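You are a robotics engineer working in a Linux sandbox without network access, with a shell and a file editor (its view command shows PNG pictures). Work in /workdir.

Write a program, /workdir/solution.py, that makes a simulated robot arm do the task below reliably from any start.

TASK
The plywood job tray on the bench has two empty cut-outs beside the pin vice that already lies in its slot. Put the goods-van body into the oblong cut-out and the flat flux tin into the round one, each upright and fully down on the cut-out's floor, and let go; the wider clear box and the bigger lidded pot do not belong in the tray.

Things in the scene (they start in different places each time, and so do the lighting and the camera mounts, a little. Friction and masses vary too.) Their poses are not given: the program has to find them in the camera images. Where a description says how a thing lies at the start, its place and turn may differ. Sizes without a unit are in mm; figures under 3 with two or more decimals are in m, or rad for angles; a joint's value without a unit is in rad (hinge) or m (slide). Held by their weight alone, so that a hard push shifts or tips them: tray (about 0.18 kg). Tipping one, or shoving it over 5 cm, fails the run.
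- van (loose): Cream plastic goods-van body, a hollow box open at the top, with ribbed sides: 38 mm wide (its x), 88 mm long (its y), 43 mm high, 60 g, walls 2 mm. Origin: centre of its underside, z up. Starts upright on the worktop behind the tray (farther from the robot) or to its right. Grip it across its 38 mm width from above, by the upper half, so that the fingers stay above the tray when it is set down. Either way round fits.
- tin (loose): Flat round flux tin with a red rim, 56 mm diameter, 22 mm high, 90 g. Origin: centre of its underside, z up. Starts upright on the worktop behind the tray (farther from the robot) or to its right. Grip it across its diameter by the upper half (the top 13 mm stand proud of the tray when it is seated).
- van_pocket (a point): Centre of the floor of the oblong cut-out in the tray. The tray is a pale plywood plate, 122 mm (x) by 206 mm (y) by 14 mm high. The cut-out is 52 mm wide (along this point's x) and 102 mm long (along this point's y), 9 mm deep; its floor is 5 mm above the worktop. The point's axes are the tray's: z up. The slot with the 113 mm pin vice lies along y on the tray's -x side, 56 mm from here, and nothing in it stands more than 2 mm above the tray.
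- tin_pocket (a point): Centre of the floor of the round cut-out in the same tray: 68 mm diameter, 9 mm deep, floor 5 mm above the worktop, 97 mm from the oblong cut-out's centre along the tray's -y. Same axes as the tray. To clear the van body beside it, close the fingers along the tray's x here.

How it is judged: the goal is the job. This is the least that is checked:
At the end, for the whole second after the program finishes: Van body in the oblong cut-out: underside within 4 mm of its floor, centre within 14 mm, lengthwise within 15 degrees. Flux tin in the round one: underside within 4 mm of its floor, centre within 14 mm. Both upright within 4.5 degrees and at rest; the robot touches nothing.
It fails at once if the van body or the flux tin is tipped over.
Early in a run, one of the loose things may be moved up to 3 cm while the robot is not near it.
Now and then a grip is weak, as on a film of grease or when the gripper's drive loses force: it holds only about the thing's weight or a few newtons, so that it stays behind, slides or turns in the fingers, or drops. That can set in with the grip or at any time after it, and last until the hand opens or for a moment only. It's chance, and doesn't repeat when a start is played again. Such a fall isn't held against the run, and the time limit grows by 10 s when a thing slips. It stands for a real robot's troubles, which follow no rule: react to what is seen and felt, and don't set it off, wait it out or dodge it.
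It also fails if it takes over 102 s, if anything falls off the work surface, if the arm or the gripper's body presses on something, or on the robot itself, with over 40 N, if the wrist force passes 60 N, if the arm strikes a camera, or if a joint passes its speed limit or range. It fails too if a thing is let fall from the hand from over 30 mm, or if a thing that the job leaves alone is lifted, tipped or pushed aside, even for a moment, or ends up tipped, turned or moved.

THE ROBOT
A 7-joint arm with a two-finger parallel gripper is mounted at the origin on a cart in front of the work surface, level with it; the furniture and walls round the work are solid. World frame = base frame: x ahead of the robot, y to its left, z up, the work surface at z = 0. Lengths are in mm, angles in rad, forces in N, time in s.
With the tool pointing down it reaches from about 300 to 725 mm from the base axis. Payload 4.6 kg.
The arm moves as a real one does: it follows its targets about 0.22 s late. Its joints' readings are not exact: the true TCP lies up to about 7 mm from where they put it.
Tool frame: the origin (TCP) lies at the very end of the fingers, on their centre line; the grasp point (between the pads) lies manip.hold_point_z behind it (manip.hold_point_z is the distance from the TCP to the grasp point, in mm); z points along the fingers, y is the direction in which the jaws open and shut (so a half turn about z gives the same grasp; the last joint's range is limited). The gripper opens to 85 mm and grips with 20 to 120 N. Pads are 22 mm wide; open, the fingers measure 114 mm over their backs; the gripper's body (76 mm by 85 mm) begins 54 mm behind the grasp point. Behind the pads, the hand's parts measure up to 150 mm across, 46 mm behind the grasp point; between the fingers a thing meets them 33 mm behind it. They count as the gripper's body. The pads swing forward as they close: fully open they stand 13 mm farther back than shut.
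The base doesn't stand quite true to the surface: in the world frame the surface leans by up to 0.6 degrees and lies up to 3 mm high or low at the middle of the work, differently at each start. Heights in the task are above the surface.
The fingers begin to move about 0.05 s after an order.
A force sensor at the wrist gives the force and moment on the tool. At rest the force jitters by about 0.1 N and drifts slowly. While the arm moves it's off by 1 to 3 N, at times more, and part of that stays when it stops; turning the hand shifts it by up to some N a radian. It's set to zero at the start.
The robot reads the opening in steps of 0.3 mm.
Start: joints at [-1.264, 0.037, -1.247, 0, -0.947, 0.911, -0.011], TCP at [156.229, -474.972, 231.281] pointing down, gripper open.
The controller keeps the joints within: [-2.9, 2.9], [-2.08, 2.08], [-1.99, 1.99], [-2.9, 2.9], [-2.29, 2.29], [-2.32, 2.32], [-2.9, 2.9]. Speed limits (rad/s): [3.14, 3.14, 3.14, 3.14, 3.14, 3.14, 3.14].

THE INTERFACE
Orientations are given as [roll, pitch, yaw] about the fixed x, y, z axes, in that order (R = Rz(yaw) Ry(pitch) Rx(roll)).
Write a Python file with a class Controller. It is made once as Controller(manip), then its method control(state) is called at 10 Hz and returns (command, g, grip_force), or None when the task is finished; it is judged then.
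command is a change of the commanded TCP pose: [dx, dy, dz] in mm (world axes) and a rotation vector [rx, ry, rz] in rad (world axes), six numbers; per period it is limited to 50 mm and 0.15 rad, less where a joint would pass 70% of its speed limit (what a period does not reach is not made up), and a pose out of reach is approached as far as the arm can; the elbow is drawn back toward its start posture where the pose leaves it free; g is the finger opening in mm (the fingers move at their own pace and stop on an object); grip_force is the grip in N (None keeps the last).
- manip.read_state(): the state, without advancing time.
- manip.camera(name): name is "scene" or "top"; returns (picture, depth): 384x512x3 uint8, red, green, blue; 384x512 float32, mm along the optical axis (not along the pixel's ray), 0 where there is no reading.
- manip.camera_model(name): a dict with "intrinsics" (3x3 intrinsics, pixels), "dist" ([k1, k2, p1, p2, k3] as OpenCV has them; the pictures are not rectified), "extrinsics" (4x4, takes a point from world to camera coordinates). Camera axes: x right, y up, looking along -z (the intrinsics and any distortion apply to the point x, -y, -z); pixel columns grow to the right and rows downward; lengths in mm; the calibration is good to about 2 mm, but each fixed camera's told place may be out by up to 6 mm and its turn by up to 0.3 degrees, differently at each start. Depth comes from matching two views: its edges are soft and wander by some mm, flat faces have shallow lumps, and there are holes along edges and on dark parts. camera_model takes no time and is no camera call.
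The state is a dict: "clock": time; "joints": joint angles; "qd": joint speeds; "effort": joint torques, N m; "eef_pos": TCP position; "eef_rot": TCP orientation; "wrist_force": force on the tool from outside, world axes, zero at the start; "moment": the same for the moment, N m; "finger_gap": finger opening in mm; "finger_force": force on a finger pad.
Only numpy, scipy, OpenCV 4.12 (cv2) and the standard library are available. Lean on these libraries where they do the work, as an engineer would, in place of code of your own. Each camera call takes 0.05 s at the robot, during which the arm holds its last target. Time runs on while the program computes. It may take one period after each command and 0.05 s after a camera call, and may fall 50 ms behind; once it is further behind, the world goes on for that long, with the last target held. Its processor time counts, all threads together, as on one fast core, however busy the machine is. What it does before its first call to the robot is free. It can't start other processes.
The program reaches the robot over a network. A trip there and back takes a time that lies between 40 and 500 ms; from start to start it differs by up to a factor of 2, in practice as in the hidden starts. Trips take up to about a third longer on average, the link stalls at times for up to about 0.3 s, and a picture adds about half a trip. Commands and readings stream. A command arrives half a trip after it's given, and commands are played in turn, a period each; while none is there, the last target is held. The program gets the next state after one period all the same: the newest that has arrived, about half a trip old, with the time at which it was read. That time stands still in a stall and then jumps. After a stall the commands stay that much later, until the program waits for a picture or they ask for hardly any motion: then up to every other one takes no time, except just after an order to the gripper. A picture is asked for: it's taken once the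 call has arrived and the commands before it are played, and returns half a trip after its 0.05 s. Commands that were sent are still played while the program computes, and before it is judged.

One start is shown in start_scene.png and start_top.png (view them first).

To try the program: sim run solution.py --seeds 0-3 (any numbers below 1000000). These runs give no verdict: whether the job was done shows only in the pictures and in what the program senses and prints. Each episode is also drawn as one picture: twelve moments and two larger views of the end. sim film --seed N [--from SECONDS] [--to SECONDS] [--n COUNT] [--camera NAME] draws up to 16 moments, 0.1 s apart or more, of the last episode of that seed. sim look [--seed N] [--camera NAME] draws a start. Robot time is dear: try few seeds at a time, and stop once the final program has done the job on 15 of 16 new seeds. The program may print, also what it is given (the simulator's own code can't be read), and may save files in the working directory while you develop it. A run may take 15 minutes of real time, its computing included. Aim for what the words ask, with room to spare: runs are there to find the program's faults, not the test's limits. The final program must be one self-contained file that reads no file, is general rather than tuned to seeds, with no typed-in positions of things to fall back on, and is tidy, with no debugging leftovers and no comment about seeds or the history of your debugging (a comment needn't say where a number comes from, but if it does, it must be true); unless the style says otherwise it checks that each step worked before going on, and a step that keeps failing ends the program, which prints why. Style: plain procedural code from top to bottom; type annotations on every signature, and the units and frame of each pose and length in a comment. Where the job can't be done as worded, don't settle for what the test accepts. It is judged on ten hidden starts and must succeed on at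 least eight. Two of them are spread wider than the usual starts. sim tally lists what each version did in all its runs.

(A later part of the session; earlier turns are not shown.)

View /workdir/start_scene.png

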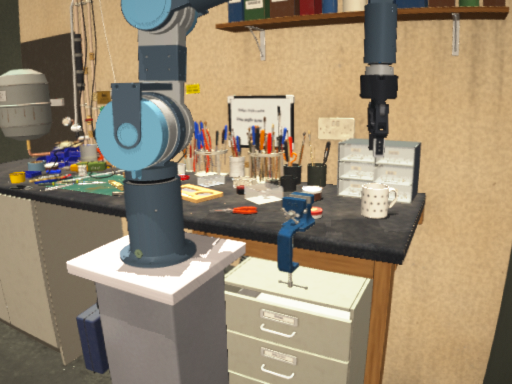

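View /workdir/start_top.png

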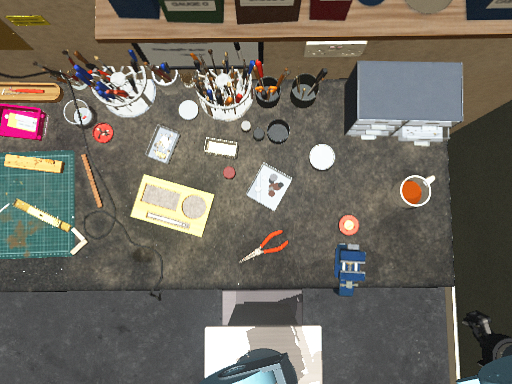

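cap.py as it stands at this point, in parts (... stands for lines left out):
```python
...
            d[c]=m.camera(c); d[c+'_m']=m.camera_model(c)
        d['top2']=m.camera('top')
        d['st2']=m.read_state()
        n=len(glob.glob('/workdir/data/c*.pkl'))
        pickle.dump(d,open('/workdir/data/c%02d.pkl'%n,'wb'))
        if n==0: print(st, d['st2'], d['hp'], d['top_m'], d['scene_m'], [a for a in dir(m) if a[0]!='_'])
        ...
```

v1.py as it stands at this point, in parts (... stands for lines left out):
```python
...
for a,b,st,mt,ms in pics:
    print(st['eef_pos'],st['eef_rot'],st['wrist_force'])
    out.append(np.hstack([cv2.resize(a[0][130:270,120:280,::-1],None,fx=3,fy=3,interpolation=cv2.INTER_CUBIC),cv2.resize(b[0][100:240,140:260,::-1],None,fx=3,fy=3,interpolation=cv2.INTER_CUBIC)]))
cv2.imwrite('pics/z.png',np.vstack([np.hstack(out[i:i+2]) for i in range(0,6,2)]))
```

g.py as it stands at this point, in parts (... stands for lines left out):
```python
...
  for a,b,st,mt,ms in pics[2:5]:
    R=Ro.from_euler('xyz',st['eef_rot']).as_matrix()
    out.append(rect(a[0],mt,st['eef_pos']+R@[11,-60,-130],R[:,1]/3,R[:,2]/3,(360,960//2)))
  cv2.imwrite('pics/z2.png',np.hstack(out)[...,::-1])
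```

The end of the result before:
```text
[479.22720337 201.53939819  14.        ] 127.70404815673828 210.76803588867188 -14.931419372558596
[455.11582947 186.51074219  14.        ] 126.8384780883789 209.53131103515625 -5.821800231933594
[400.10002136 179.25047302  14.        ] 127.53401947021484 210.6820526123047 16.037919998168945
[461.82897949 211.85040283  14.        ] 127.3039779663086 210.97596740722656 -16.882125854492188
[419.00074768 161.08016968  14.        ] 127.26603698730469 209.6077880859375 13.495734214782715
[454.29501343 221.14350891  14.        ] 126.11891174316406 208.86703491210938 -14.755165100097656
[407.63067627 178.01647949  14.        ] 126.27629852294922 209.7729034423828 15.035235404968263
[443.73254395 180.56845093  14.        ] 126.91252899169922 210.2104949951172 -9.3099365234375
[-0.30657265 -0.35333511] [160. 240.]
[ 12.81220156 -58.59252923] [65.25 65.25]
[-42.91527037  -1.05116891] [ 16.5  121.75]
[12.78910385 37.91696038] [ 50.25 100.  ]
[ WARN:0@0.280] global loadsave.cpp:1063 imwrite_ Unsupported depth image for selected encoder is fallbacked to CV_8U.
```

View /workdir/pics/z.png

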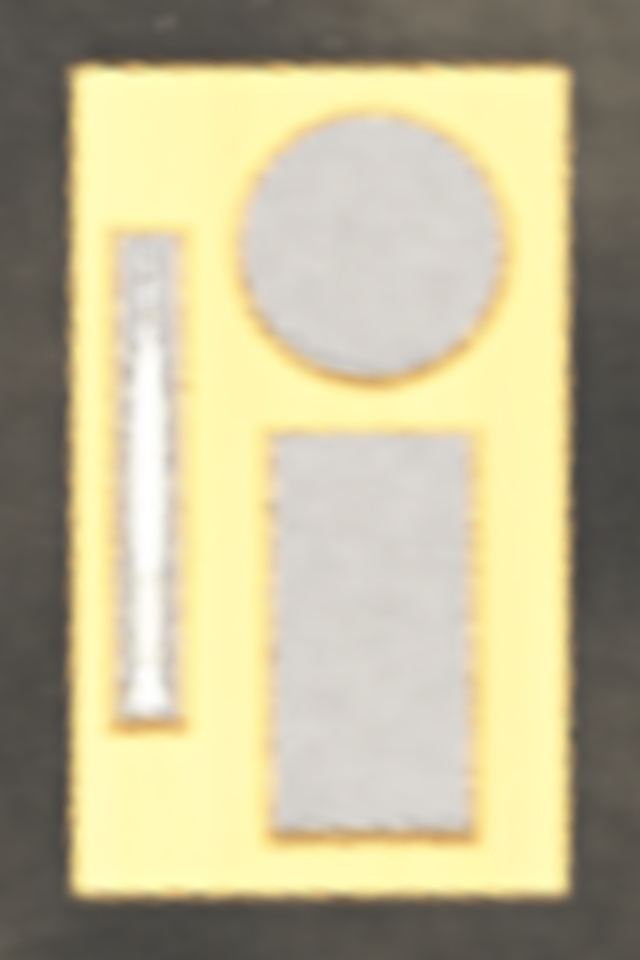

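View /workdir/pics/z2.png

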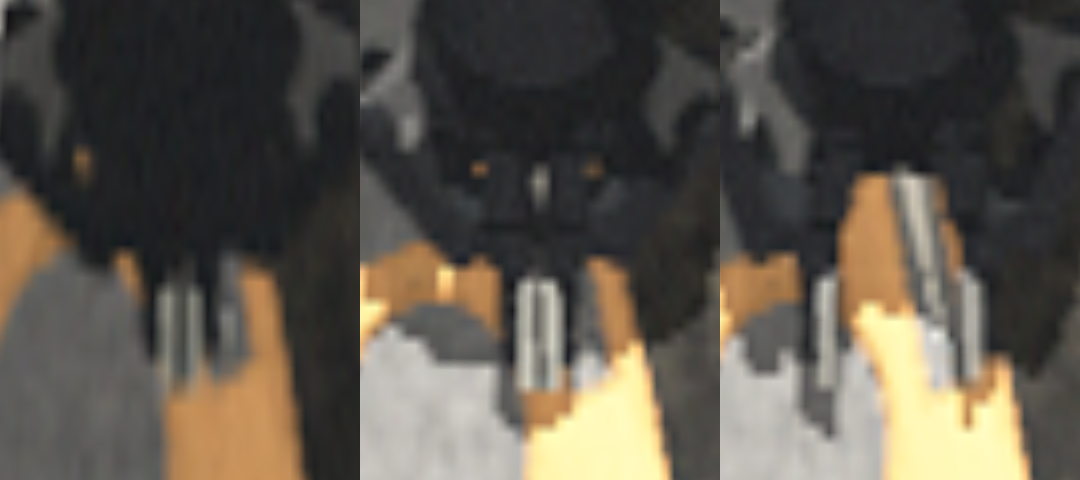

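```bash
cd /workdir; cat > solution.py <<'E'
"""Put the flux tin and the goods-van body into their cut-outs in the job tray.

Places come from the top camera's picture, heights from touch. The camera and the
joint readings disagree by more than the cut-outs' clearance, so the arm first shows
its fingertips to the camera and measures that difference.

Lengths are in mm, angles in rad, forces in N, times in s. Frames:
  arm frame    the world frame as the joint readings give it; the TCP is moved in it.
  bench frame  the world frame as the top camera gives it, with z = 0 on the worktop.
  own frame    of a thing or the tray: origin at the centre of its underside, z up.
A "pose" is [x, y, yaw] of an own frame in the bench frame.
"""
from dataclasses import dataclass
from typing import Any, Generator, Optional

import cv2
import numpy as np
from scipy import ndimage, optimize
from scipy.spatial.transform import Rotation

Array = np.ndarray
Steps = Generator[Array, None, Any]  # yields one TCP command for each control period


@dataclass(frozen=True)
class Thing:
    name: str
    width: float                 # mm, along its own x, the way the jaws close
    length: float                # mm, along its own y
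    height: float                # mm
    pocket: tuple[float, float]  # mm, centre of its cut-out in the tray's own frame
    play: float                  # mm, room on each side of it in the cut-out
    grip_depth: float            # mm, fingertips below its top
    feel_gap: float              # mm, finger opening with which its top is felt for
    feel_turn: float             # rad, hand's turn from the grip while its top is felt for


TIN = Thing("tin", 56.0, 56.0, 22.0, (13.0, -58.5), 6.0, 10.0, 10.0, 0.0)
# The van is open at the top, so the fingertips feel for it slantwise across both side walls.
VAN = Thing("van", 38.0, 88.0, 43.0, (13.0, 38.5), 7.0, 20.0, 36.0, 0.6)

TRAY_SIZE = (122.0, 206.0)  # mm, along its own x and y
TRAY_TOP = 14.0             # mm above the worktop
POCKET_FLOOR = 5.0          # mm above the worktop

PERIOD = 0.1
REACH = (310.0, 720.0)  # mm from the base axis
TRAVEL_Z = 160.0        # mm, arm frame: TCP height for moves with an empty hand
GRIP_FORCE = 25.0
JAW_ROOM = 11.0         # mm between each open pad and the thing
SHOW_LEAN = 0.6         # rad, lean of the hand at which the camera sees the pads
TRIES = 4               # for each step that can fail

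# Maps of the worktop within reach: bench frame, rows along x, columns along y.
CELL = 2.5  # mm
MAP_ORIGIN = np.array([230.0, -520.0])  # mm
MAP_XY = MAP_ORIGIN + CELL * np.moveaxis(np.indices((224, 416)), 0, -1)  # mm, each cell's place


class Failure(Exception):
    """The job can't go on; the message says why."""


@dataclass
class Robot:
    manip: Any
    state: dict
    position: Array     # mm, arm frame: commanded TCP
    rotation: Rotation  # arm frame: commanded tool orientation
    gap: float          # mm, commanded finger opening


@dataclass
class View:
    model: dict    # the top camera's calibration
    colour: Array  # picture, float RGB
    height: Array  # mm above the worktop, for each pixel of the picture


# ---------------------------------------------------------------- geometry

def rotate(xy: Array, yaw: float) -> Array:
    """Turn points [..., 2] (mm) by yaw about z."""
    cos, sin = np.cos(yaw), np.sin(yaw)
    return np.asarray(xy) @ np.array([[cos, sin], [-sin, cos]])


def fold(angle: float) -> float:
    """The angle within a quarter turn of zero that is the same but for half turns."""
    return (angle + np.pi / 2) % np.pi - np.pi / 2


def in_box(xy: Array, width: float, length: float) -> Array:
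    """Which points [..., 2] (mm) lie in the centred rectangle with these x and y sizes."""
    return (np.abs(xy[..., 0]) < width / 2) & (np.abs(xy[..., 1]) < length / 2)


def in_reach(xy: Array) -> Array:
    """Which points [..., 2] (mm, bench frame) the downward tool reaches."""
    radius = np.linalg.norm(xy, axis=-1)
    return (radius > REACH[0]) & (radius < REACH[1])


def footprint(thing: Thing, xy: Array, margin: float) -> Array:
    """Which points [..., 2] (mm, own frame) lie on the thing, grown by margin (mm)."""
    if thing is TIN:
        return np.linalg.norm(xy, axis=-1) < thing.width / 2 + margin
    return in_box(xy, thing.width + 2 * margin, thing.length + 2 * margin)


def map_in_frame(pose: Array) -> Array:
    """Each map cell's place (mm) in the own frame that has this pose."""
    return rotate(MAP_XY - pose[:2], -pose[2])


def pocket_pose(thing: Thing, tray: Array) -> Array:
    """Pose of the thing's cut-out, given the tray's pose."""
    return np.append(tray[:2] + rotate(thing.pocket, tray[2]), tray[2])


def arc(start: Array, via: Array, end: Array, share: Array) -> Array:
    """Points (mm) at the given shares, 0 to 1, along a curve that is drawn toward via."""
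    return (1 - share) ** 2 * start + 2 * share * (1 - share) * via + share ** 2 * end


def hand_rotation(jaw_yaw: float, lean: float = 0.0) -> Rotation:
    """Downward tool whose jaws close along jaw_yaw, leaning to the left of that line."""
    return Rotation.from_euler("xyz", [np.pi, -lean, jaw_yaw - np.pi / 2])


def tip_setback(gap: float) -> float:
    """How far (mm) the fingertips stand behind the TCP at this opening (mm)."""
    link, lean_in = 57.5, 5.7  # mm; a swinging link that gives 13 mm when fully open
    return float(np.sqrt(link ** 2 - lean_in ** 2) - np.sqrt(link ** 2 - (gap / 2 - lean_in) ** 2))


# ---------------------------------------------------------------- seeing

def extrinsics(model: dict) -> Array:
    """3x4 transform (mm) from the world to OpenCV's camera axes."""
    return np.diag([1.0, -1.0, -1.0]) @ model["extrinsics"][:3]


def camera_place(model: dict) -> Array:
    """The camera's place (mm, bench frame)."""
    return np.linalg.inv(model["extrinsics"])[:3, 3]


def take_view(manip: Any) -> View:
    """Take a top picture; its heights are measured from a plane fitted to the worktop."""
    picture, depth = manip.camera("top")
    model = manip.camera_model("top")
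    pixels = np.moveaxis(np.indices(depth.shape, dtype=np.float32)[::-1], 0, -1)
    rays = cv2.undistortPoints(pixels.reshape(-1, 1, 2), model["intrinsics"], model["dist"])
    seen = cv2.convertPointsToHomogeneous(rays)[:, 0] * depth.reshape(-1, 1)
    world = seen @ extrinsics(model)[:, :3] + camera_place(model)  # mm

    valid = depth.ravel() > 0
    basis = np.column_stack([world[:, :2], np.ones(len(world))])
    near = valid & in_reach(world[:, :2])
    height = world[:, 2]
    for band in (25.0, 10.0, 6.0):  # mm
        flat = near & (np.abs(height) < band)
        height = world[:, 2] - basis @ np.linalg.lstsq(basis[flat], world[flat, 2], rcond=None)[0]

    nearest = ndimage.distance_transform_edt(depth <= 0, return_distances=False, return_indices=True)
    height = height.reshape(depth.shape)[tuple(nearest)].astype(np.float32)
    return View(model, picture.astype(np.float32), cv2.GaussianBlur(height, (0, 0), 0.8))


def to_map(view: View, image: Array, z: float) -> Array:
    """Lay an image of the view onto the map, as true at height z (mm, bench frame)."""
    cell_to_world = [[0, CELL, MAP_ORIGIN[0]], [CELL, 0, MAP_ORIGIN[1]], [0, 0, z], [0, 0, 1]]
    to_cell = np.linalg.inv(extrinsics(view.model) @ cell_to_world)
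    lookup = cv2.initUndistortRectifyMap(view.model["intrinsics"], view.model["dist"], to_cell,
                                         np.eye(3), MAP_XY.shape[1::-1], cv2.CV_32FC1)
    return cv2.remap(image, *lookup, cv2.INTER_LINEAR, borderMode=cv2.BORDER_REPLICATE)


def map_values(cells: Array, xy: Array) -> Array:
    """A map's values at points [..., 2] (mm, bench frame)."""
    index = np.moveaxis((xy - MAP_ORIGIN) / CELL, -1, 0)
    return ndimage.map_coordinates(cells, index, order=1, mode="nearest")


def square_grid(half: float, step: float) -> Array:
    """Centred grid [n, n, 2] of points (mm) that reaches half (mm) each way."""
    count = int(half / step)
    return step * (np.moveaxis(np.indices((2 * count + 1,) * 2), 0, -1) - count)


def match(cells: Array, template: Array) -> Array:
    """Correlation, -1 to 1, of a square template centred on each cell of a map."""
    padded = cv2.copyMakeBorder(cells, *[len(template) // 2] * 4, cv2.BORDER_REPLICATE)
    return cv2.matchTemplate(padded, template.astype(np.float32), cv2.TM_CCOEFF_NORMED)


def best_match(scores: list[Array], yaws: Array, least: float) -> Optional[Array]:
    """Pose with the best of these score maps, one for each yaw; None if it's under least."""
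    stack = np.array(scores)
    turn, row, column = np.unravel_index(stack.argmax(), stack.shape)
    return np.append(MAP_XY[row, column], yaws[turn]) if stack.max() >= least else None


def fit_pose(view: View, image: Array, points: Array, shades: Array, guess: Array,
             span: float, turning: bool) -> tuple[Array, float]:
    """Pose near guess at which the image best shows these shades at these points.

    points [n, 3] are in mm in the own frame; the search reaches span (mm) each way and
    changes the yaw only if turning. Returns the pose and its correlation, -1 to 1.
    """
    camera = extrinsics(view.model)
    turn_vector = cv2.Rodrigues(camera[:, :3])[0]
    lever = np.linalg.norm(points[:, :2], axis=1).max()  # mm; puts yaw on the scale of x and y

    def moved(change: Array) -> Array:
        return guess + [change[0], change[1], change[2] / lever if turning else 0.0]

    def misfit(change: Array) -> float:
        pose = moved(change)
        world = np.column_stack([rotate(points[:, :2], pose[2]) + pose[:2], points[:, 2]])
        pixels = cv2.projectPoints(world, turn_vector, camera[:, 3], view.model["intrinsics"],
                                   view.model["dist"])[0][:, 0]
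        seen = ndimage.map_coordinates(image, pixels.T[::-1], order=1, mode="nearest")
        return -np.corrcoef(seen, shades)[0, 1] if seen.std() > 0 else 0.0

    ranges = [slice(-span, span + 0.1, 2.0)] * 2 + [slice(-2.0, 2.1, 2.0)] * turning
    start = optimize.brute(misfit, ranges, finish=None)
    simplex = np.vstack([start, start + np.eye(len(start))])
    best = optimize.minimize(misfit, start, method="Nelder-Mead",
                             options={"initial_simplex": simplex, "xatol": 0.1, "fatol": 1e-3})
    return moved(best.x), -best.fun


def box_outline(width: float, length: float, grow: float, count: int) -> Array:
    """Points [4, count, 2] (mm) on the +x, -x, +y, -y sides of a centred rectangle, moved out by grow."""
    along = np.linspace(-0.42, 0.42, count)
    side = np.column_stack([np.full(count, width / 2 + grow), along * length])
    end = np.column_stack([along * width, np.full(count, length / 2 + grow)])
    return np.array([side, -side, end, -end])


def circle_outline(radius: float) -> Array:
    """Points [n, 2] (mm) round a centred circle."""
    angles = np.linspace(0, 2 * np.pi, 36, endpoint=False)
    return radius * np.column_stack([np.cos(angles), np.sin(angles)])


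def stencil(parts: list[tuple[Array, float, float]]) -> tuple[Array, Array]:
    """Join parts (xy points in mm, height in mm, shade) into points [n, 3] and shades [n]."""
    rows = np.array([[x, y, z, shade] for xy, z, shade in parts for x, y in xy.reshape(-1, 2)])
    return rows[:, :3], rows[:, 3]


def plywood(xy: Array) -> Array:
    """Which points [..., 2] (mm, the tray's own frame) lie on the tray's top face."""
    slot = in_box(xy - [VAN.pocket[0] - 56.0, 0.0], 18.0, 123.0)
    pockets = footprint(VAN, xy - VAN.pocket, VAN.play) | footprint(TIN, xy - TIN.pocket, TIN.play)
    return in_box(xy, *TRAY_SIZE) & ~slot & ~pockets


def find_tray(view: View, last: Optional[Array]) -> Optional[Array]:
    """The tray's pose from its yellow face; it's sought near its last pose if there is one."""
    yellow = view.colour[..., 0] - view.colour[..., 2]
    cells, grid = to_map(view, yellow, TRAY_TOP), square_grid(125.0, CELL)
    yaws = np.arange(-np.pi, np.pi, 0.07) if last is None else last[2] + np.arange(-4, 5) * 0.05
    guess = best_match([match(cells, plywood(rotate(grid, -yaw))) for yaw in yaws], yaws, 0.5)
    if guess is None:
        return None
    points, shades = stencil([(box_outline(*TRAY_SIZE, grow, 24), TRAY_TOP, shade)
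                              for grow, shade in ((-1.5, 1), (-3.5, 1), (1.5, 0), (3.5, 0))])
    return fit_pose(view, yellow, points, shades, guess, 2.0, True)[0]


def find_tin(view: View) -> Optional[Array]:
    """The tin's pose from its red ring and pale middle."""
    red = np.clip(view.colour @ np.float32([1.0, -1.5, 0.5]), 0, None)
    middle = 13.0  # mm, radius of the pale middle
    radius = np.linalg.norm(square_grid(36.0, CELL), axis=-1)
    ring = match(to_map(view, red, TIN.height), (radius > middle) & (radius < TIN.width / 2))
    radius = np.linalg.norm(square_grid(20.0, CELL), axis=-1)
    pale = match(to_map(view, view.colour[..., 1], TIN.height), radius < middle)
    guess = best_match([np.minimum(ring, pale)], np.zeros(1), 0.6)
    if guess is None:
        return None
    points, shades = stencil([(circle_outline(radius), TIN.height, shade) for radius, shade in
                              ((middle - 2, 0), (middle + 2, 1), (TIN.width / 2 - 2, 1), (TIN.width / 2 + 2, 0))])
    return fit_pose(view, red, points, shades, guess, 2.0, False)[0]


def find_van(view: View) -> Optional[Array]:
    """The van's pose: roughly from its raised walls round a bright floor, then from its rim."""
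    grey = view.colour.mean(axis=2)
    heights = to_map(view, np.minimum(view.height, 30.0), 0.7 * VAN.height)
    shades = to_map(view, grey, 0.4 * VAN.height)
    yaws, scores = np.arange(-np.pi / 2, np.pi / 2, np.pi / 36), []
    for yaw in yaws:
        grid = rotate(square_grid(55.0, CELL), -yaw)
        walls = footprint(VAN, grid, 3.0) & ~footprint(VAN, grid, -7.0)
        scores.append(0.7 * match(heights, walls) + 0.3 * match(shades, footprint(VAN, grid, 0.0)))
    guess = best_match(scores, yaws, 0.3)
    if guess is None:
        return None

    # Level faces are lit and walls are dim; the camera sees the inner face of the far walls.
    size = (VAN.width, VAN.length)
    sight = rotate(guess[:2] - camera_place(view.model)[:2], -guess[2]) / camera_place(view.model)[2]
    far = VAN.height * np.array([sight[0], -sight[0], sight[1], -sight[1]]) > 2.0
    points, shades = stencil([(box_outline(*size, -1.2, 16), VAN.height, 1),
                              (box_outline(*size, 2.0, 16), VAN.height, 0),
                              (box_outline(*size, -2.5, 16)[far], VAN.height / 2, 0),
                              (box_outline(*size, -4.5, 16)[far], 2.0, 1)])
    return fit_pose(view, grey, points, shades, guess, 6.0, True)[0]


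def find_pads(view: View, tcp: Array, rotation: Rotation) -> Optional[Array]:
    """Where (xy, mm, bench frame) the camera sees the TCP that is expected at tcp (mm, bench frame).

    The hand is shut and leans, so that the pads' light sides show against the black fingers.
    """
    across, back = np.meshgrid(np.arange(-13.0, 14.0, 2.0), np.arange(-7.0, 48.0, 2.0))  # mm, tool frame
    shades = (np.abs(across) < 8.0) & (back > 0.0) & (back < 37.5)
    on_tool = np.column_stack([np.full(across.size, 11.0), across.ravel(), -back.ravel()])
    points = rotation.apply(on_tool) + [0.0, 0.0, tcp[2]]
    pose, score = fit_pose(view, view.colour.min(axis=2), points, shades.ravel(),
                           np.append(tcp[:2], 0.0), 20.0, False)
    return pose[:2] if score > 0.55 else None


# ---------------------------------------------------------------- planning

def clutter_map(view: View) -> Array:
    """Map of the heights (mm) of whatever lies on the worktop; zero where it's bare."""
    heights = np.maximum(to_map(view, view.height, 15.0), 0.0)
    shades = cv2.GaussianBlur(to_map(view, view.colour.max(axis=2), 15.0), (0, 0), 1.0)
    bench = np.median(shades[in_reach(MAP_XY) & (heights < 5.0)])
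    bare = (heights < 11.0) & (shades < 1.3 * bench + 40.0)
    return np.where(bare, 0.0, np.maximum(heights, 5.0)).astype(np.float32)


def room_map(taken: Array) -> Array:
    """Map of the distance (mm) to the nearest taken cell."""
    return CELL * ndimage.distance_transform_edt(~taken)


def bare_spot(view: View, near: Array) -> Array:
    """The roomy patch of bare worktop closest to near (both xy, mm, bench frame)."""
    clutter = clutter_map(view)
    room = np.minimum(room_map(clutter > 0), room_map(clutter > 50.0) - 60.0)
    cost = np.linalg.norm(MAP_XY - near, axis=-1) + 10.0 * np.maximum(45.0 - room, 0.0)
    usable = in_reach(MAP_XY) & (room > 20.0) & (to_map(view, view.height, 0.0) > -8.0)
    if not usable.any():
        raise Failure("there is no bare patch of worktop to touch")
    return MAP_XY[usable][cost[usable].argmin()]


def choose_jaw_yaw(thing: Thing, pose: Array, clutter: Array, wanted: float) -> float:
    """The way (rad, bench frame) to close the jaws on the thing, as near to wanted as there is room for."""
    if thing is VAN:
        return wanted + fold(pose[2] - wanted)
    low_room, tall_room = room_map(clutter > 0), room_map(clutter > 55.0)
    fingers = np.array([[x, y] for x in (-55, -42, 42, 55) for y in (-12, 0, 12)])  # mm, own frame
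    knuckles = np.array([[x, y] for x in (-75, -40, 40, 75) for y in (-25, 25)])   # mm, own frame

    def merit(turn: float) -> float:
        room = min(map_values(low_room, pose[:2] + rotate(fingers, wanted + turn)).min(),
                   map_values(tall_room, pose[:2] + rotate(knuckles, wanted + turn)).min())
        return min(room, 20.0) - 2.0 * abs(turn)

    return wanted + max(np.linspace(-np.pi / 2, np.pi / 2, 25), key=merit)


def plan_carry(clutter: Array, start: Array, end: Array) -> tuple[Array, float]:
    """A low way round the clutter from start to end (xy, mm, bench frame).

    Returns the arc's via point and the height (mm, bench frame) for the thing's underside.
    """
    def spread(radius: float) -> Array:
        disc = np.linalg.norm(square_grid(radius, CELL), axis=-1) <= radius
        return cv2.dilate(clutter, disc.astype(np.uint8))

    # The depth picture shows thin walls too low, hence the wide allowance over clutter.
    under_thing, under_hand = spread(55.0), spread(90.0)
    needed = np.maximum(np.where(under_thing > 0, under_thing + 40.0, TRAY_TOP + 22.0), under_hand - 30.0)
    vias = (start + end) / 2 + square_grid(300.0, 25.0).reshape(-1, 1, 2)
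    paths = arc(start, vias, end, np.linspace(0, 1, 50)[:, None])
    heights = map_values(needed, paths)
    lengths = np.linalg.norm(np.diff(paths, axis=1), axis=-1)
    cost = (lengths * heights[:, 1:] ** 2).sum(axis=1) * np.sqrt(heights.max(axis=1))
    best = np.lexsort((cost, (~in_reach(paths)).sum(axis=1)))[0]
    return vias[best, 0], float(heights[best].max())


def is_seated(thing: Thing, pose: Array, tray: Array, felt_floor: bool) -> bool:
    """Whether the thing stands within its cut-out; close to the wall, touch decides."""
    pocket = pocket_pose(thing, tray)
    off = np.abs(rotate(pose[:2] - pocket[:2], -pocket[2]))  # mm, the cut-out's frame
    if thing is TIN:
        shift = np.linalg.norm(off)
    else:
        shift = max(off + abs(fold(pose[2] - pocket[2])) * np.array([thing.length, thing.width]) / 2)
    return bool(shift < thing.play + (1.5 if felt_floor else -1.5))


# ---------------------------------------------------------------- moving

def command(robot: Robot, position: Array, rotation: Rotation) -> Array:
    """The command that takes the commanded TCP to this pose (mm, arm frame)."""
    change = np.append(position - robot.position, (rotation * robot.rotation.inv()).as_rotvec())
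    robot.position, robot.rotation = np.array(position, float), rotation
    return change


def at_height(robot: Robot, z: float) -> Array:
    """The commanded TCP position with its height set to z (mm, arm frame)."""
    return np.append(robot.position[:2], z)


def pause(seconds: float) -> Steps:
    """Hold the target."""
    for _ in range(round(seconds / PERIOD)):
        yield np.zeros(6)


def glide(robot: Robot, end: Array, rotation: Optional[Rotation] = None, speed: float = 400.0,
          via: Optional[Array] = None) -> Steps:
    """Ease the TCP to end, bending toward via (mm, arm frame), at up to speed (mm/s)."""
    start, first = robot.position, robot.rotation
    via = (start + end) / 2 if via is None else via
    turn = np.zeros(3) if rotation is None else (rotation * first.inv()).as_rotvec()
    length = np.linalg.norm(via - start) + np.linalg.norm(end - via)
    seconds = max(1.5 * length / speed, 1.5 * np.linalg.norm(turn) / 1.2, np.sqrt(6 * length / 1200.0))
    count = int(seconds / PERIOD) + 1
    for time in np.arange(1, count + 1) / count:
        share = time * time * (3 - 2 * time)
        yield command(robot, arc(start, via, end, share), Rotation.from_rotvec(turn * share) * first)


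def settle(robot: Robot) -> Steps:
    """Wait until the TCP is on its target; make up what the controller left out of a move."""
    position, rotation = robot.position, robot.rotation
    for _ in range(TRIES):
        for _ in range(20):
            actual = Rotation.from_euler("xyz", robot.state["eef_rot"])
            if (np.linalg.norm(robot.state["eef_pos"] - position) < 1.0
                    and (actual * rotation.inv()).magnitude() < 0.01):
                return
            yield np.zeros(6)
        robot.position, robot.rotation = np.array(robot.state["eef_pos"]), actual
        yield from glide(robot, position, rotation, 100.0)
    raise Failure(f"the arm does not get to {position.round()}")


def set_fingers(robot: Robot, gap: float) -> Steps:
    """Move the empty or opening fingers to gap (mm) and wait for them."""
    robot.gap = gap
    for _ in range(30):
        if abs(robot.state["finger_gap"] - gap) < 2.0:
            return
        yield np.zeros(6)
    raise Failure(f"the fingers do not get to {gap:.0f} mm")


def travel(robot: Robot, xy: Array, rotation: Rotation) -> Steps:
    """Take the empty hand up, then across to xy (mm, arm frame), keeping clear of the base."""
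    if robot.position[2] < TRAVEL_Z:
        yield from glide(robot, at_height(robot, TRAVEL_Z))
    end = np.append(xy, TRAVEL_Z)
    via = (robot.position + end) / 2
    via[:2] *= max(1.0, (REACH[0] + 110.0) / np.linalg.norm(via[:2]))
    yield from glide(robot, end, rotation, via=via)


def feel_down(robot: Robot, lowest: float) -> Steps:
    """Creep down and stop at the first touch; returns its TCP height, or None at lowest (mm, arm frame).

    The target never leads the newest reading by much, which bounds the force
    however late the readings come.
    """
    step, lead, touch = 0.45, 2.0, 1.5  # mm for each period, mm, N
    forces = []
    for _ in range(3):
        yield np.zeros(6)
        forces.append(robot.state["wrist_force"][2])
    for _ in range(200):
        z, force = robot.state["eef_pos"][2], robot.state["wrist_force"][2]
        if force > np.median(forces[-9:]) + touch:
            yield command(robot, at_height(robot, z + 1.5), robot.rotation)
            yield command(robot, at_height(robot, z + 0.2), robot.rotation)
            return z
        if z < lowest:
            break
        forces.append(force)
        yield command(robot, at_height(robot, max(robot.position[2] - step, z - lead)), robot.rotation)
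    return None


def is_held(robot: Robot, thing: Thing) -> bool:
    """Whether the closing fingers stand at the thing's width."""
    return abs(robot.state["finger_gap"] - thing.width) < 5.0


def while_held(robot: Robot, thing: Thing, steps: Steps) -> Steps:
    """Play the steps for as long as the thing stays in the fingers; returns whether it did."""
    for change in steps:
        yield change
        if not is_held(robot, thing):
            return False
    return True


# ---------------------------------------------------------------- the job

def measure_offset(robot: Robot, view: View, tray: Array) -> Steps:
    """Touch the worktop beside the tray and show the pads to the camera there.

    Returns the offset (mm) that takes a bench-frame point into the arm frame.
    """
    spot = bare_spot(view, tray[:2])
    robot.gap = 0.0
    yield from travel(robot, spot, hand_rotation(0.0))
    yield from glide(robot, at_height(robot, 13.0))
    yield from settle(robot)
    bench_z = yield from feel_down(robot, -15.0)
    if bench_z is None:
        raise Failure("the fingers did not meet the worktop")

    for extra in range(TRIES):
        yield from glide(robot, at_height(robot, bench_z + 25.0))
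        yield from glide(robot, at_height(robot, bench_z + 40.0 + 10.0 * extra),
                         hand_rotation(0.0, SHOW_LEAN + 0.07 * extra))
        yield from settle(robot)
        shown = take_view(robot.manip)
        state = robot.manip.read_state()
        tcp = state["eef_pos"] - [0.0, 0.0, bench_z]
        seen = find_pads(shown, tcp, Rotation.from_euler("xyz", state["eef_rot"]))
        if seen is not None:
            return np.append(tcp[:2] - seen, bench_z)
    raise Failure("the camera does not see the finger pads")


def survey(robot: Robot, tray: Array) -> Steps:
    """Swing the arm out of the camera's way; returns the view, the tray's pose and each thing's pose."""
    bearing = np.arctan2(tray[1], tray[0]) + 0.65
    for extra in range(TRIES):
        yield from travel(robot, rotate([430.0, 0.0], bearing + 0.1 * extra), hand_rotation(0.0))
        yield from pause(0.2)
        view = take_view(robot.manip)
        found = {"tray": find_tray(view, tray), "tin": find_tin(view), "van": find_van(view)}
        missing = [name for name, pose in found.items() if pose is None]
        if not missing:
            return view, found["tray"], {TIN: found["tin"], VAN: found["van"]}
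    raise Failure(f"the camera does not find an upright {' or '.join(missing)}")


def pick(robot: Robot, thing: Thing, top: Array, jaw_yaw: float, doubt: float) -> Steps:
    """Feel for the thing's top, expected at top (mm, arm frame) within doubt (mm), and grip it.

    Returns the TCP's height above the thing's underside (mm), or None if it isn't gripped.
    """
    robot.gap = thing.feel_gap
    yield from travel(robot, top[:2], hand_rotation(jaw_yaw - np.copysign(thing.feel_turn, jaw_yaw)))
    yield from glide(robot, at_height(robot, top[2] + doubt))
    yield from settle(robot)
    touch_z = yield from feel_down(robot, top[2] - doubt - 5.0)
    if touch_z is None:
        print(f"{thing.name}: not felt where it was seen")
        return None
    top_z = touch_z + tip_setback(thing.feel_gap)

    yield from glide(robot, at_height(robot, top_z + 6.0))
    robot.gap = thing.width + 2 * JAW_ROOM
    yield from glide(robot, robot.position, hand_rotation(jaw_yaw))
    yield from set_fingers(robot, robot.gap)
    yield from settle(robot)
    grip_z = top_z - thing.grip_depth - tip_setback(thing.width)
    yield from glide(robot, at_height(robot, grip_z), speed=60.0)
    yield from settle(robot)

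    robot.gap = 0.0
    gaps = []
    while len(gaps) < 25:
        yield np.zeros(6)
        gaps.append(robot.state["finger_gap"])
        if len(gaps) > 3 and np.ptp(gaps[-3:]) < 0.5 and gaps[-1] < gaps[0] - JAW_ROOM:
            break
    if not is_held(robot, thing):
        print(f"{thing.name}: the fingers closed to {gaps[-1]:.0f} mm")
        return None
    return grip_z - (top_z - thing.height)


def carry(robot: Robot, via: Array, end: Array, jaw_yaw: float, hover_z: float) -> Steps:
    """Lift to the height of end, follow the arc there and sink to hover_z (all mm, arm frame)."""
    yield from glide(robot, at_height(robot, max(end[2], robot.position[2] + 15.0)), speed=100.0)
    yield from settle(robot)
    yield from glide(robot, end, hand_rotation(jaw_yaw), 250.0, via)
    yield from glide(robot, at_height(robot, hover_z), speed=60.0)
    yield from settle(robot)


def transfer(robot: Robot, thing: Thing, view: View, tray: Array, poses: dict[Thing, Array],
             offset: Array, first_try: bool) -> Steps:
    """Take the thing to its cut-out and let go; returns whether it was felt to reach the floor.

    offset (mm) takes a bench-frame point into the arm frame.
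    """
    pose, pocket = poses[thing], pocket_pose(thing, tray)
    on_thing = footprint(thing, map_in_frame(pose), 0.0)
    clutter = clutter_map(view)
    top = max(thing.height, np.percentile(clutter[on_thing], 80))  # mm, bench frame
    if (on_thing & in_box(map_in_frame(tray), *TRAY_SIZE)).any():
        top = max(top, thing.height + TRAY_TOP - 3.0)

    clutter[footprint(thing, map_in_frame(pose), 9.0)] = 0.0
    place_yaw = fold(pocket[2])
    jaw_yaw = choose_jaw_yaw(thing, pose, clutter, place_yaw)
    clutter[in_box(map_in_frame(tray), *np.add(TRAY_SIZE, 16.0)) & (clutter < TRAY_TOP + 10.0)] = 0.0
    via, carry_z = plan_carry(clutter, pose[:2], pocket[:2])

    felt_floor = False
    above = yield from pick(robot, thing, np.append(pose[:2], top) + offset, jaw_yaw, 8.0 if first_try else 12.0)
    if above is not None:
        to_tcp = offset + [0.0, 0.0, above]  # mm, from the underside (bench frame) to the TCP (arm frame)
        steps = carry(robot, np.append(via, carry_z) + to_tcp, np.append(pocket[:2], carry_z) + to_tcp,
                      place_yaw, TRAY_TOP + 4.0 + to_tcp[2])
        if (yield from while_held(robot, thing, steps)):
            floor_z = POCKET_FLOOR + to_tcp[2]
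            touch_z = yield from feel_down(robot, floor_z - 5.0)
            felt_floor = touch_z is not None and touch_z < floor_z + 4.0 and is_held(robot, thing)
            yield from pause(0.2)
            print(f"{thing.name}: " + ("nothing felt in the cut-out" if touch_z is None else
                                       f"touched down {touch_z - floor_z:+.1f} mm from the expected floor"))
        else:
            print(f"{thing.name}: slipped from the fingers")
    yield from set_fingers(robot, thing.width + 2 * JAW_ROOM)
    yield from glide(robot, at_height(robot, robot.position[2] + 25.0), speed=100.0)
    return felt_floor


def do_job(robot: Robot) -> Steps:
    """Find the tray, measure the camera's offset, then move things until both are seen seated."""
    for _ in range(TRIES):
        view = take_view(robot.manip)
        tray = find_tray(view, None)
        if tray is not None:
            break
    else:
        raise Failure("the camera does not find the tray")
    offset = yield from measure_offset(robot, view, tray)

    tries = {TIN: 0, VAN: 0}
    felt_floor = {TIN: False, VAN: False}
    while True:
        view, tray, poses = yield from survey(robot, tray)
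        waiting = [thing for thing in tries if not is_seated(thing, poses[thing], tray, felt_floor[thing])]
        if not waiting:
            print("done: the tin and the van are seen in their cut-outs")
            return
        thing = waiting[0]
        if tries[thing] == TRIES:
            raise Failure(f"the {thing.name} is not in its cut-out after {TRIES} tries")
        tries[thing] += 1
        felt_floor[thing] = yield from transfer(robot, thing, view, tray, poses, offset, tries[thing] == 1)


class Controller:
    def __init__(self, manip: Any) -> None:
        state = manip.read_state()
        self.robot = Robot(manip, state, np.array(state["eef_pos"]),
                           Rotation.from_euler("xyz", state["eef_rot"]), 85.0)
        self.steps = do_job(self.robot)

    def control(self, state: dict) -> Optional[tuple[Array, float, float]]:
        self.robot.state = state
        try:
            return next(self.steps), self.robot.gap, GRIP_FORCE
        except StopIteration:
            return None
        except Failure as failure:
            print(f"stopped: {failure}")
            return None
E
cat > off.py <<'E'
import solution as S, numpy as np, cv2, pickle, glob, time
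np.set_printoptions(precision=2,suppress=True,linewidth=200)
class M:
    def __init__(s,pic,m): s.p,s.m=pic,m
    def camera(s,n): return s.p
    def camera_model(s,n): return s.m
bm=S.best_match; fp=S.fit_pose; info=[]
def bm2(sc,y,l):
    r=bm(sc,y,l); st=np.array(sc).max(0); a=st.max()
    if r is not None: st=st[np.linalg.norm(S.MAP_XY-r[:2],axis=-1)>60]
    info.append('m%.2f/%.2f'%(a,st.max())); return r
def fp2(*a):
    r=fp(*a); info.append('f%.2f d%s'%(r[1],np.round(r[0]-a[4],1)[:2])); return r
S.best_match=bm2;S.fit_pose=fp2
def proj(v,P):
    c=S.extrinsics(v.model); return cv2.projectPoints(np.array(P,float),cv2.Rodrigues(c[:,:3])[0],c[:,3],v.model['intrinsics'],v.model['dist'])[0][:,0]
def crop(v,pose,polys,w=24,s=6):
    u=proj(v,[[pose[0],pose[1],20]])[0].astype(int)-w
    im=cv2.resize(v.colour[u[1]:u[1]+2*w,u[0]:u[0]+2*w,::-1].astype(np.uint8),None,fx=s,fy=s,interpolation=cv2.INTER_CUBIC)
    for xy,z in polys:
        q=(proj(v,np.c_[S.rotate(xy,pose[2])+pose[:2],np.full(len(xy),z)])-u+.5)*s-.5
        cv2.polylines(im,[(q*16).astype(np.int32)],True,(255,0,0),1,cv2.LINE_AA,4)
    return im
B=lambda w,l:np.array([[w,l],[-w,l],[-w,-l],[w,-l]])/2
def tiles(v,tray,tin,van):
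    return np.hstack([crop(v,tray,[(B(122,206),14),(B(52,102)+S.VAN.pocket,14),(S.circle_outline(34)+S.TIN.pocket,14)],48,3),crop(v,tin,[(S.circle_outline(28),22)]),crop(v,van,[(B(38,88),43)])])
if __name__=='__main__':
  out=[];cl=[]
  for f in sorted(glob.glob('data/c*.pkl')):
    d=pickle.load(open(f,'rb'));t=[time.process_time()];info.clear()
    v=S.take_view(M(d['top'],d['top_m']));t.append(time.process_time())
    tray=S.find_tray(v,None);t.append(time.process_time());tin=S.find_tin(v);t.append(time.process_time());van=S.find_van(v);t.append(time.process_time())
    c=S.clutter_map(v);sp=S.bare_spot(v,tray[:2])
    print(tray,tin,van,sp,np.diff(t),info)
    out.append(tiles(v,tray,tin,van))
    im=cv2.applyColorMap(np.clip(c*2,0,255).astype(np.uint8),cv2.COLORMAP_TURBO)
    px=lambda p:((p-S.MAP_ORIGIN)/S.CELL)[...,::-1].astype(np.int32)
    cv2.circle(im,px(sp),3,(255,255,255),-1)
    c[S.in_box(S.map_in_frame(tray),138,222)&(c<24)]=0
    for th,p in ((S.TIN,tin),(S.VAN,van)):
        c[S.footprint(th,S.map_in_frame(p),9)]=0; pk=S.pocket_pose(th,tray)
        t0=time.process_time();via,z=S.plan_carry(c,p[:2],pk[:2]); y=S.choose_jaw_yaw(th,p,c,tray[2]); print('   ',th.name,z,y,time.process_time()-t0)
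        cv2.polylines(im,[px(S.arc(p[:2],via,pk[:2],np.linspace(0,1,30)[:,None]))],False,(255,255,255))
        cv2.line(im,px(p[:2]+S.rotate([55,0],y)),px(p[:2]-S.rotate([55,0],y)),(0,0,255),2)
    cl.append(cv2.resize(im[::-1,::-1],None,fx=2,fy=2,interpolation=0))
  print('vice',c[(S.MAP_XY[...,0]<450)&(S.MAP_XY[...,1]<-150)&(S.MAP_XY[...,1]>-330)].max(),c[S.in_reach(S.MAP_XY)].max())
  cv2.imwrite('pics/z.png',np.vstack([np.hstack(out[i:i+2]) for i in range(0,8,2)]))
  cv2.imwrite('pics/z2.png',np.vstack([np.hstack(cl[i:i+2]) for i in range(0,8,2)]))
E
python3 off.py
```

View /workdir/pics/z.png

View /workdir/pics/z2.png

```text
[478.88 201.36  -0.26] [602.35 191.91   0.  ] [619.83 354.07  -0.  ] [375. 230.] [0.21 0.67 0.01 0.19] ['m0.75/0.41', 'f0.74 d[1.4 1.4]', 'm0.93/0.43', 'f0.96 d[-0.2 -0.6]', 'm0.79/0.50', 'f0.76 d[-2.7 -3.4]']
    tin 36.0 -0.2623200163195207 0.03386471399999991
    van 53.84394454956055 -0.0011858038762894707 0.02893392699999975
[455.16 186.45  -0.1 ] [ 553.74 -172.54    0.  ] [602.56 250.88   0.2 ] [350.  207.5] [0.12 0.6  0.01 0.16] ['m0.78/0.43', 'f0.67 d[0.2 1.5]', 'm0.91/0.41', 'f0.95 d[-1.3 -0. ]', 'm0.77/0.49', 'f0.80 d[-2.4  0.9]']
    tin 49.62118911743164 -0.10053969933211018 0.03150179100000017
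    van 54.66072082519531 0.20116781105498102 0.02417405600000011
[400.12 179.21   0.28] [ 571.03 -306.26    0.  ] [584.48 298.68   0.07] [297.5 147.5] [0.11 0.61 0.01 0.15] ['m0.90/0.46', 'f0.88 d[ 0.1 -0.8]', 'm0.90/0.40', 'f0.95 d[1.  1.2]', 'm0.80/0.47', 'f0.73 d[-0.5 -1.3]']
    tin 51.791282653808594 0.14660908172122117 0.030027943000000334
    van 52.47658157348633 0.0718491358853302 0.024151083999999656
[461.51 211.54  -0.3 ] [ 528.02 -234.16    0.  ] [610.21 357.33   0.17] [357.5 237.5] [0.11 0.67 0.02 0.19] ['m0.84/0.46', 'f0.78 d[-1. -1.]', 'm0.93/0.40', 'f0.96 d[0.5 0.8]', 'm0.83/0.50', 'f0.71 d[-2.3 -0.2]']
    tin 52.81881332397461 -0.2954280869943272 0.035286331000000004
    van 52.059730529785156 0.17096139754921047 0.029355443000000037
[418.72 161.16   0.23] [ 584.86 -299.58    0.  ] [592.25 283.69  -0.06] [315.  137.5] [0.15 0.64 0.01 0.19] ['m0.76/0.38', 'f0.63 d[-1.3  1.2]', 'm0.91/0.40', 'f0.89 d[-0.1  0.4]', 'm0.77/0.46', 'f0.66 d[-2.8 -1.3]']
    tin 49.41193771362305 0.49501395158559686 0.03444490800000022
    van 36.0 -0.056942632866570364 0.02634216400000078
[454.22 221.21  -0.26] [593.51 256.56   0.  ] [ 583.49 -180.07   -0.26] [350. 245.] [0.12 0.61 0.01 0.16] ['m0.79/0.45', 'f0.79 d[-0.8  1.2]', 'm0.88/0.40', 'f0.93 d[-1.5 -0.9]', 'm0.76/0.45', 'f0.81 d[-1.5  2.4]']
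    tin 36.0 -0.25766978261621043 0.03000324400000043
    van 54.43870544433594 -0.25670463930140075 0.024059285000000763
[407.55 177.92   0.26] [650.95 180.48   0.  ] [ 442.38 -312.4    -0.25] [302.5 155. ] [0.11 0.6  0.01 0.16] ['m0.86/0.42', 'f0.72 d[0.1 0.4]', 'm0.90/0.39', 'f0.95 d[-1.6  0.5]', 'm0.77/0.45', 'f0.81 d[-2.6  0.1]']
    tin 36.0 0.26296328188013157 0.030797924999999893
    van 51.65682601928711 -0.24789122637587696 0.02485950700000039
[443.76 180.44  -0.16] [561.82 311.15   0.  ] [650.26 230.65   0.65] [550.  167.5] [0.11 0.65 0.01 0.16] ['m0.76/0.41', 'f0.59 d[1.3 0.4]', 'm0.88/0.41', 'f0.94 d[-0.7 -1.3]', 'm0.77/0.48', 'f0.87 d[ 0.3 -1.9]']
    tin 36.0 -0.16198648734378823 0.031473762999999266
    van 58.95779800415039 0.6477843066050415 0.024648082999998877
vice 91.239006 91.239006
```

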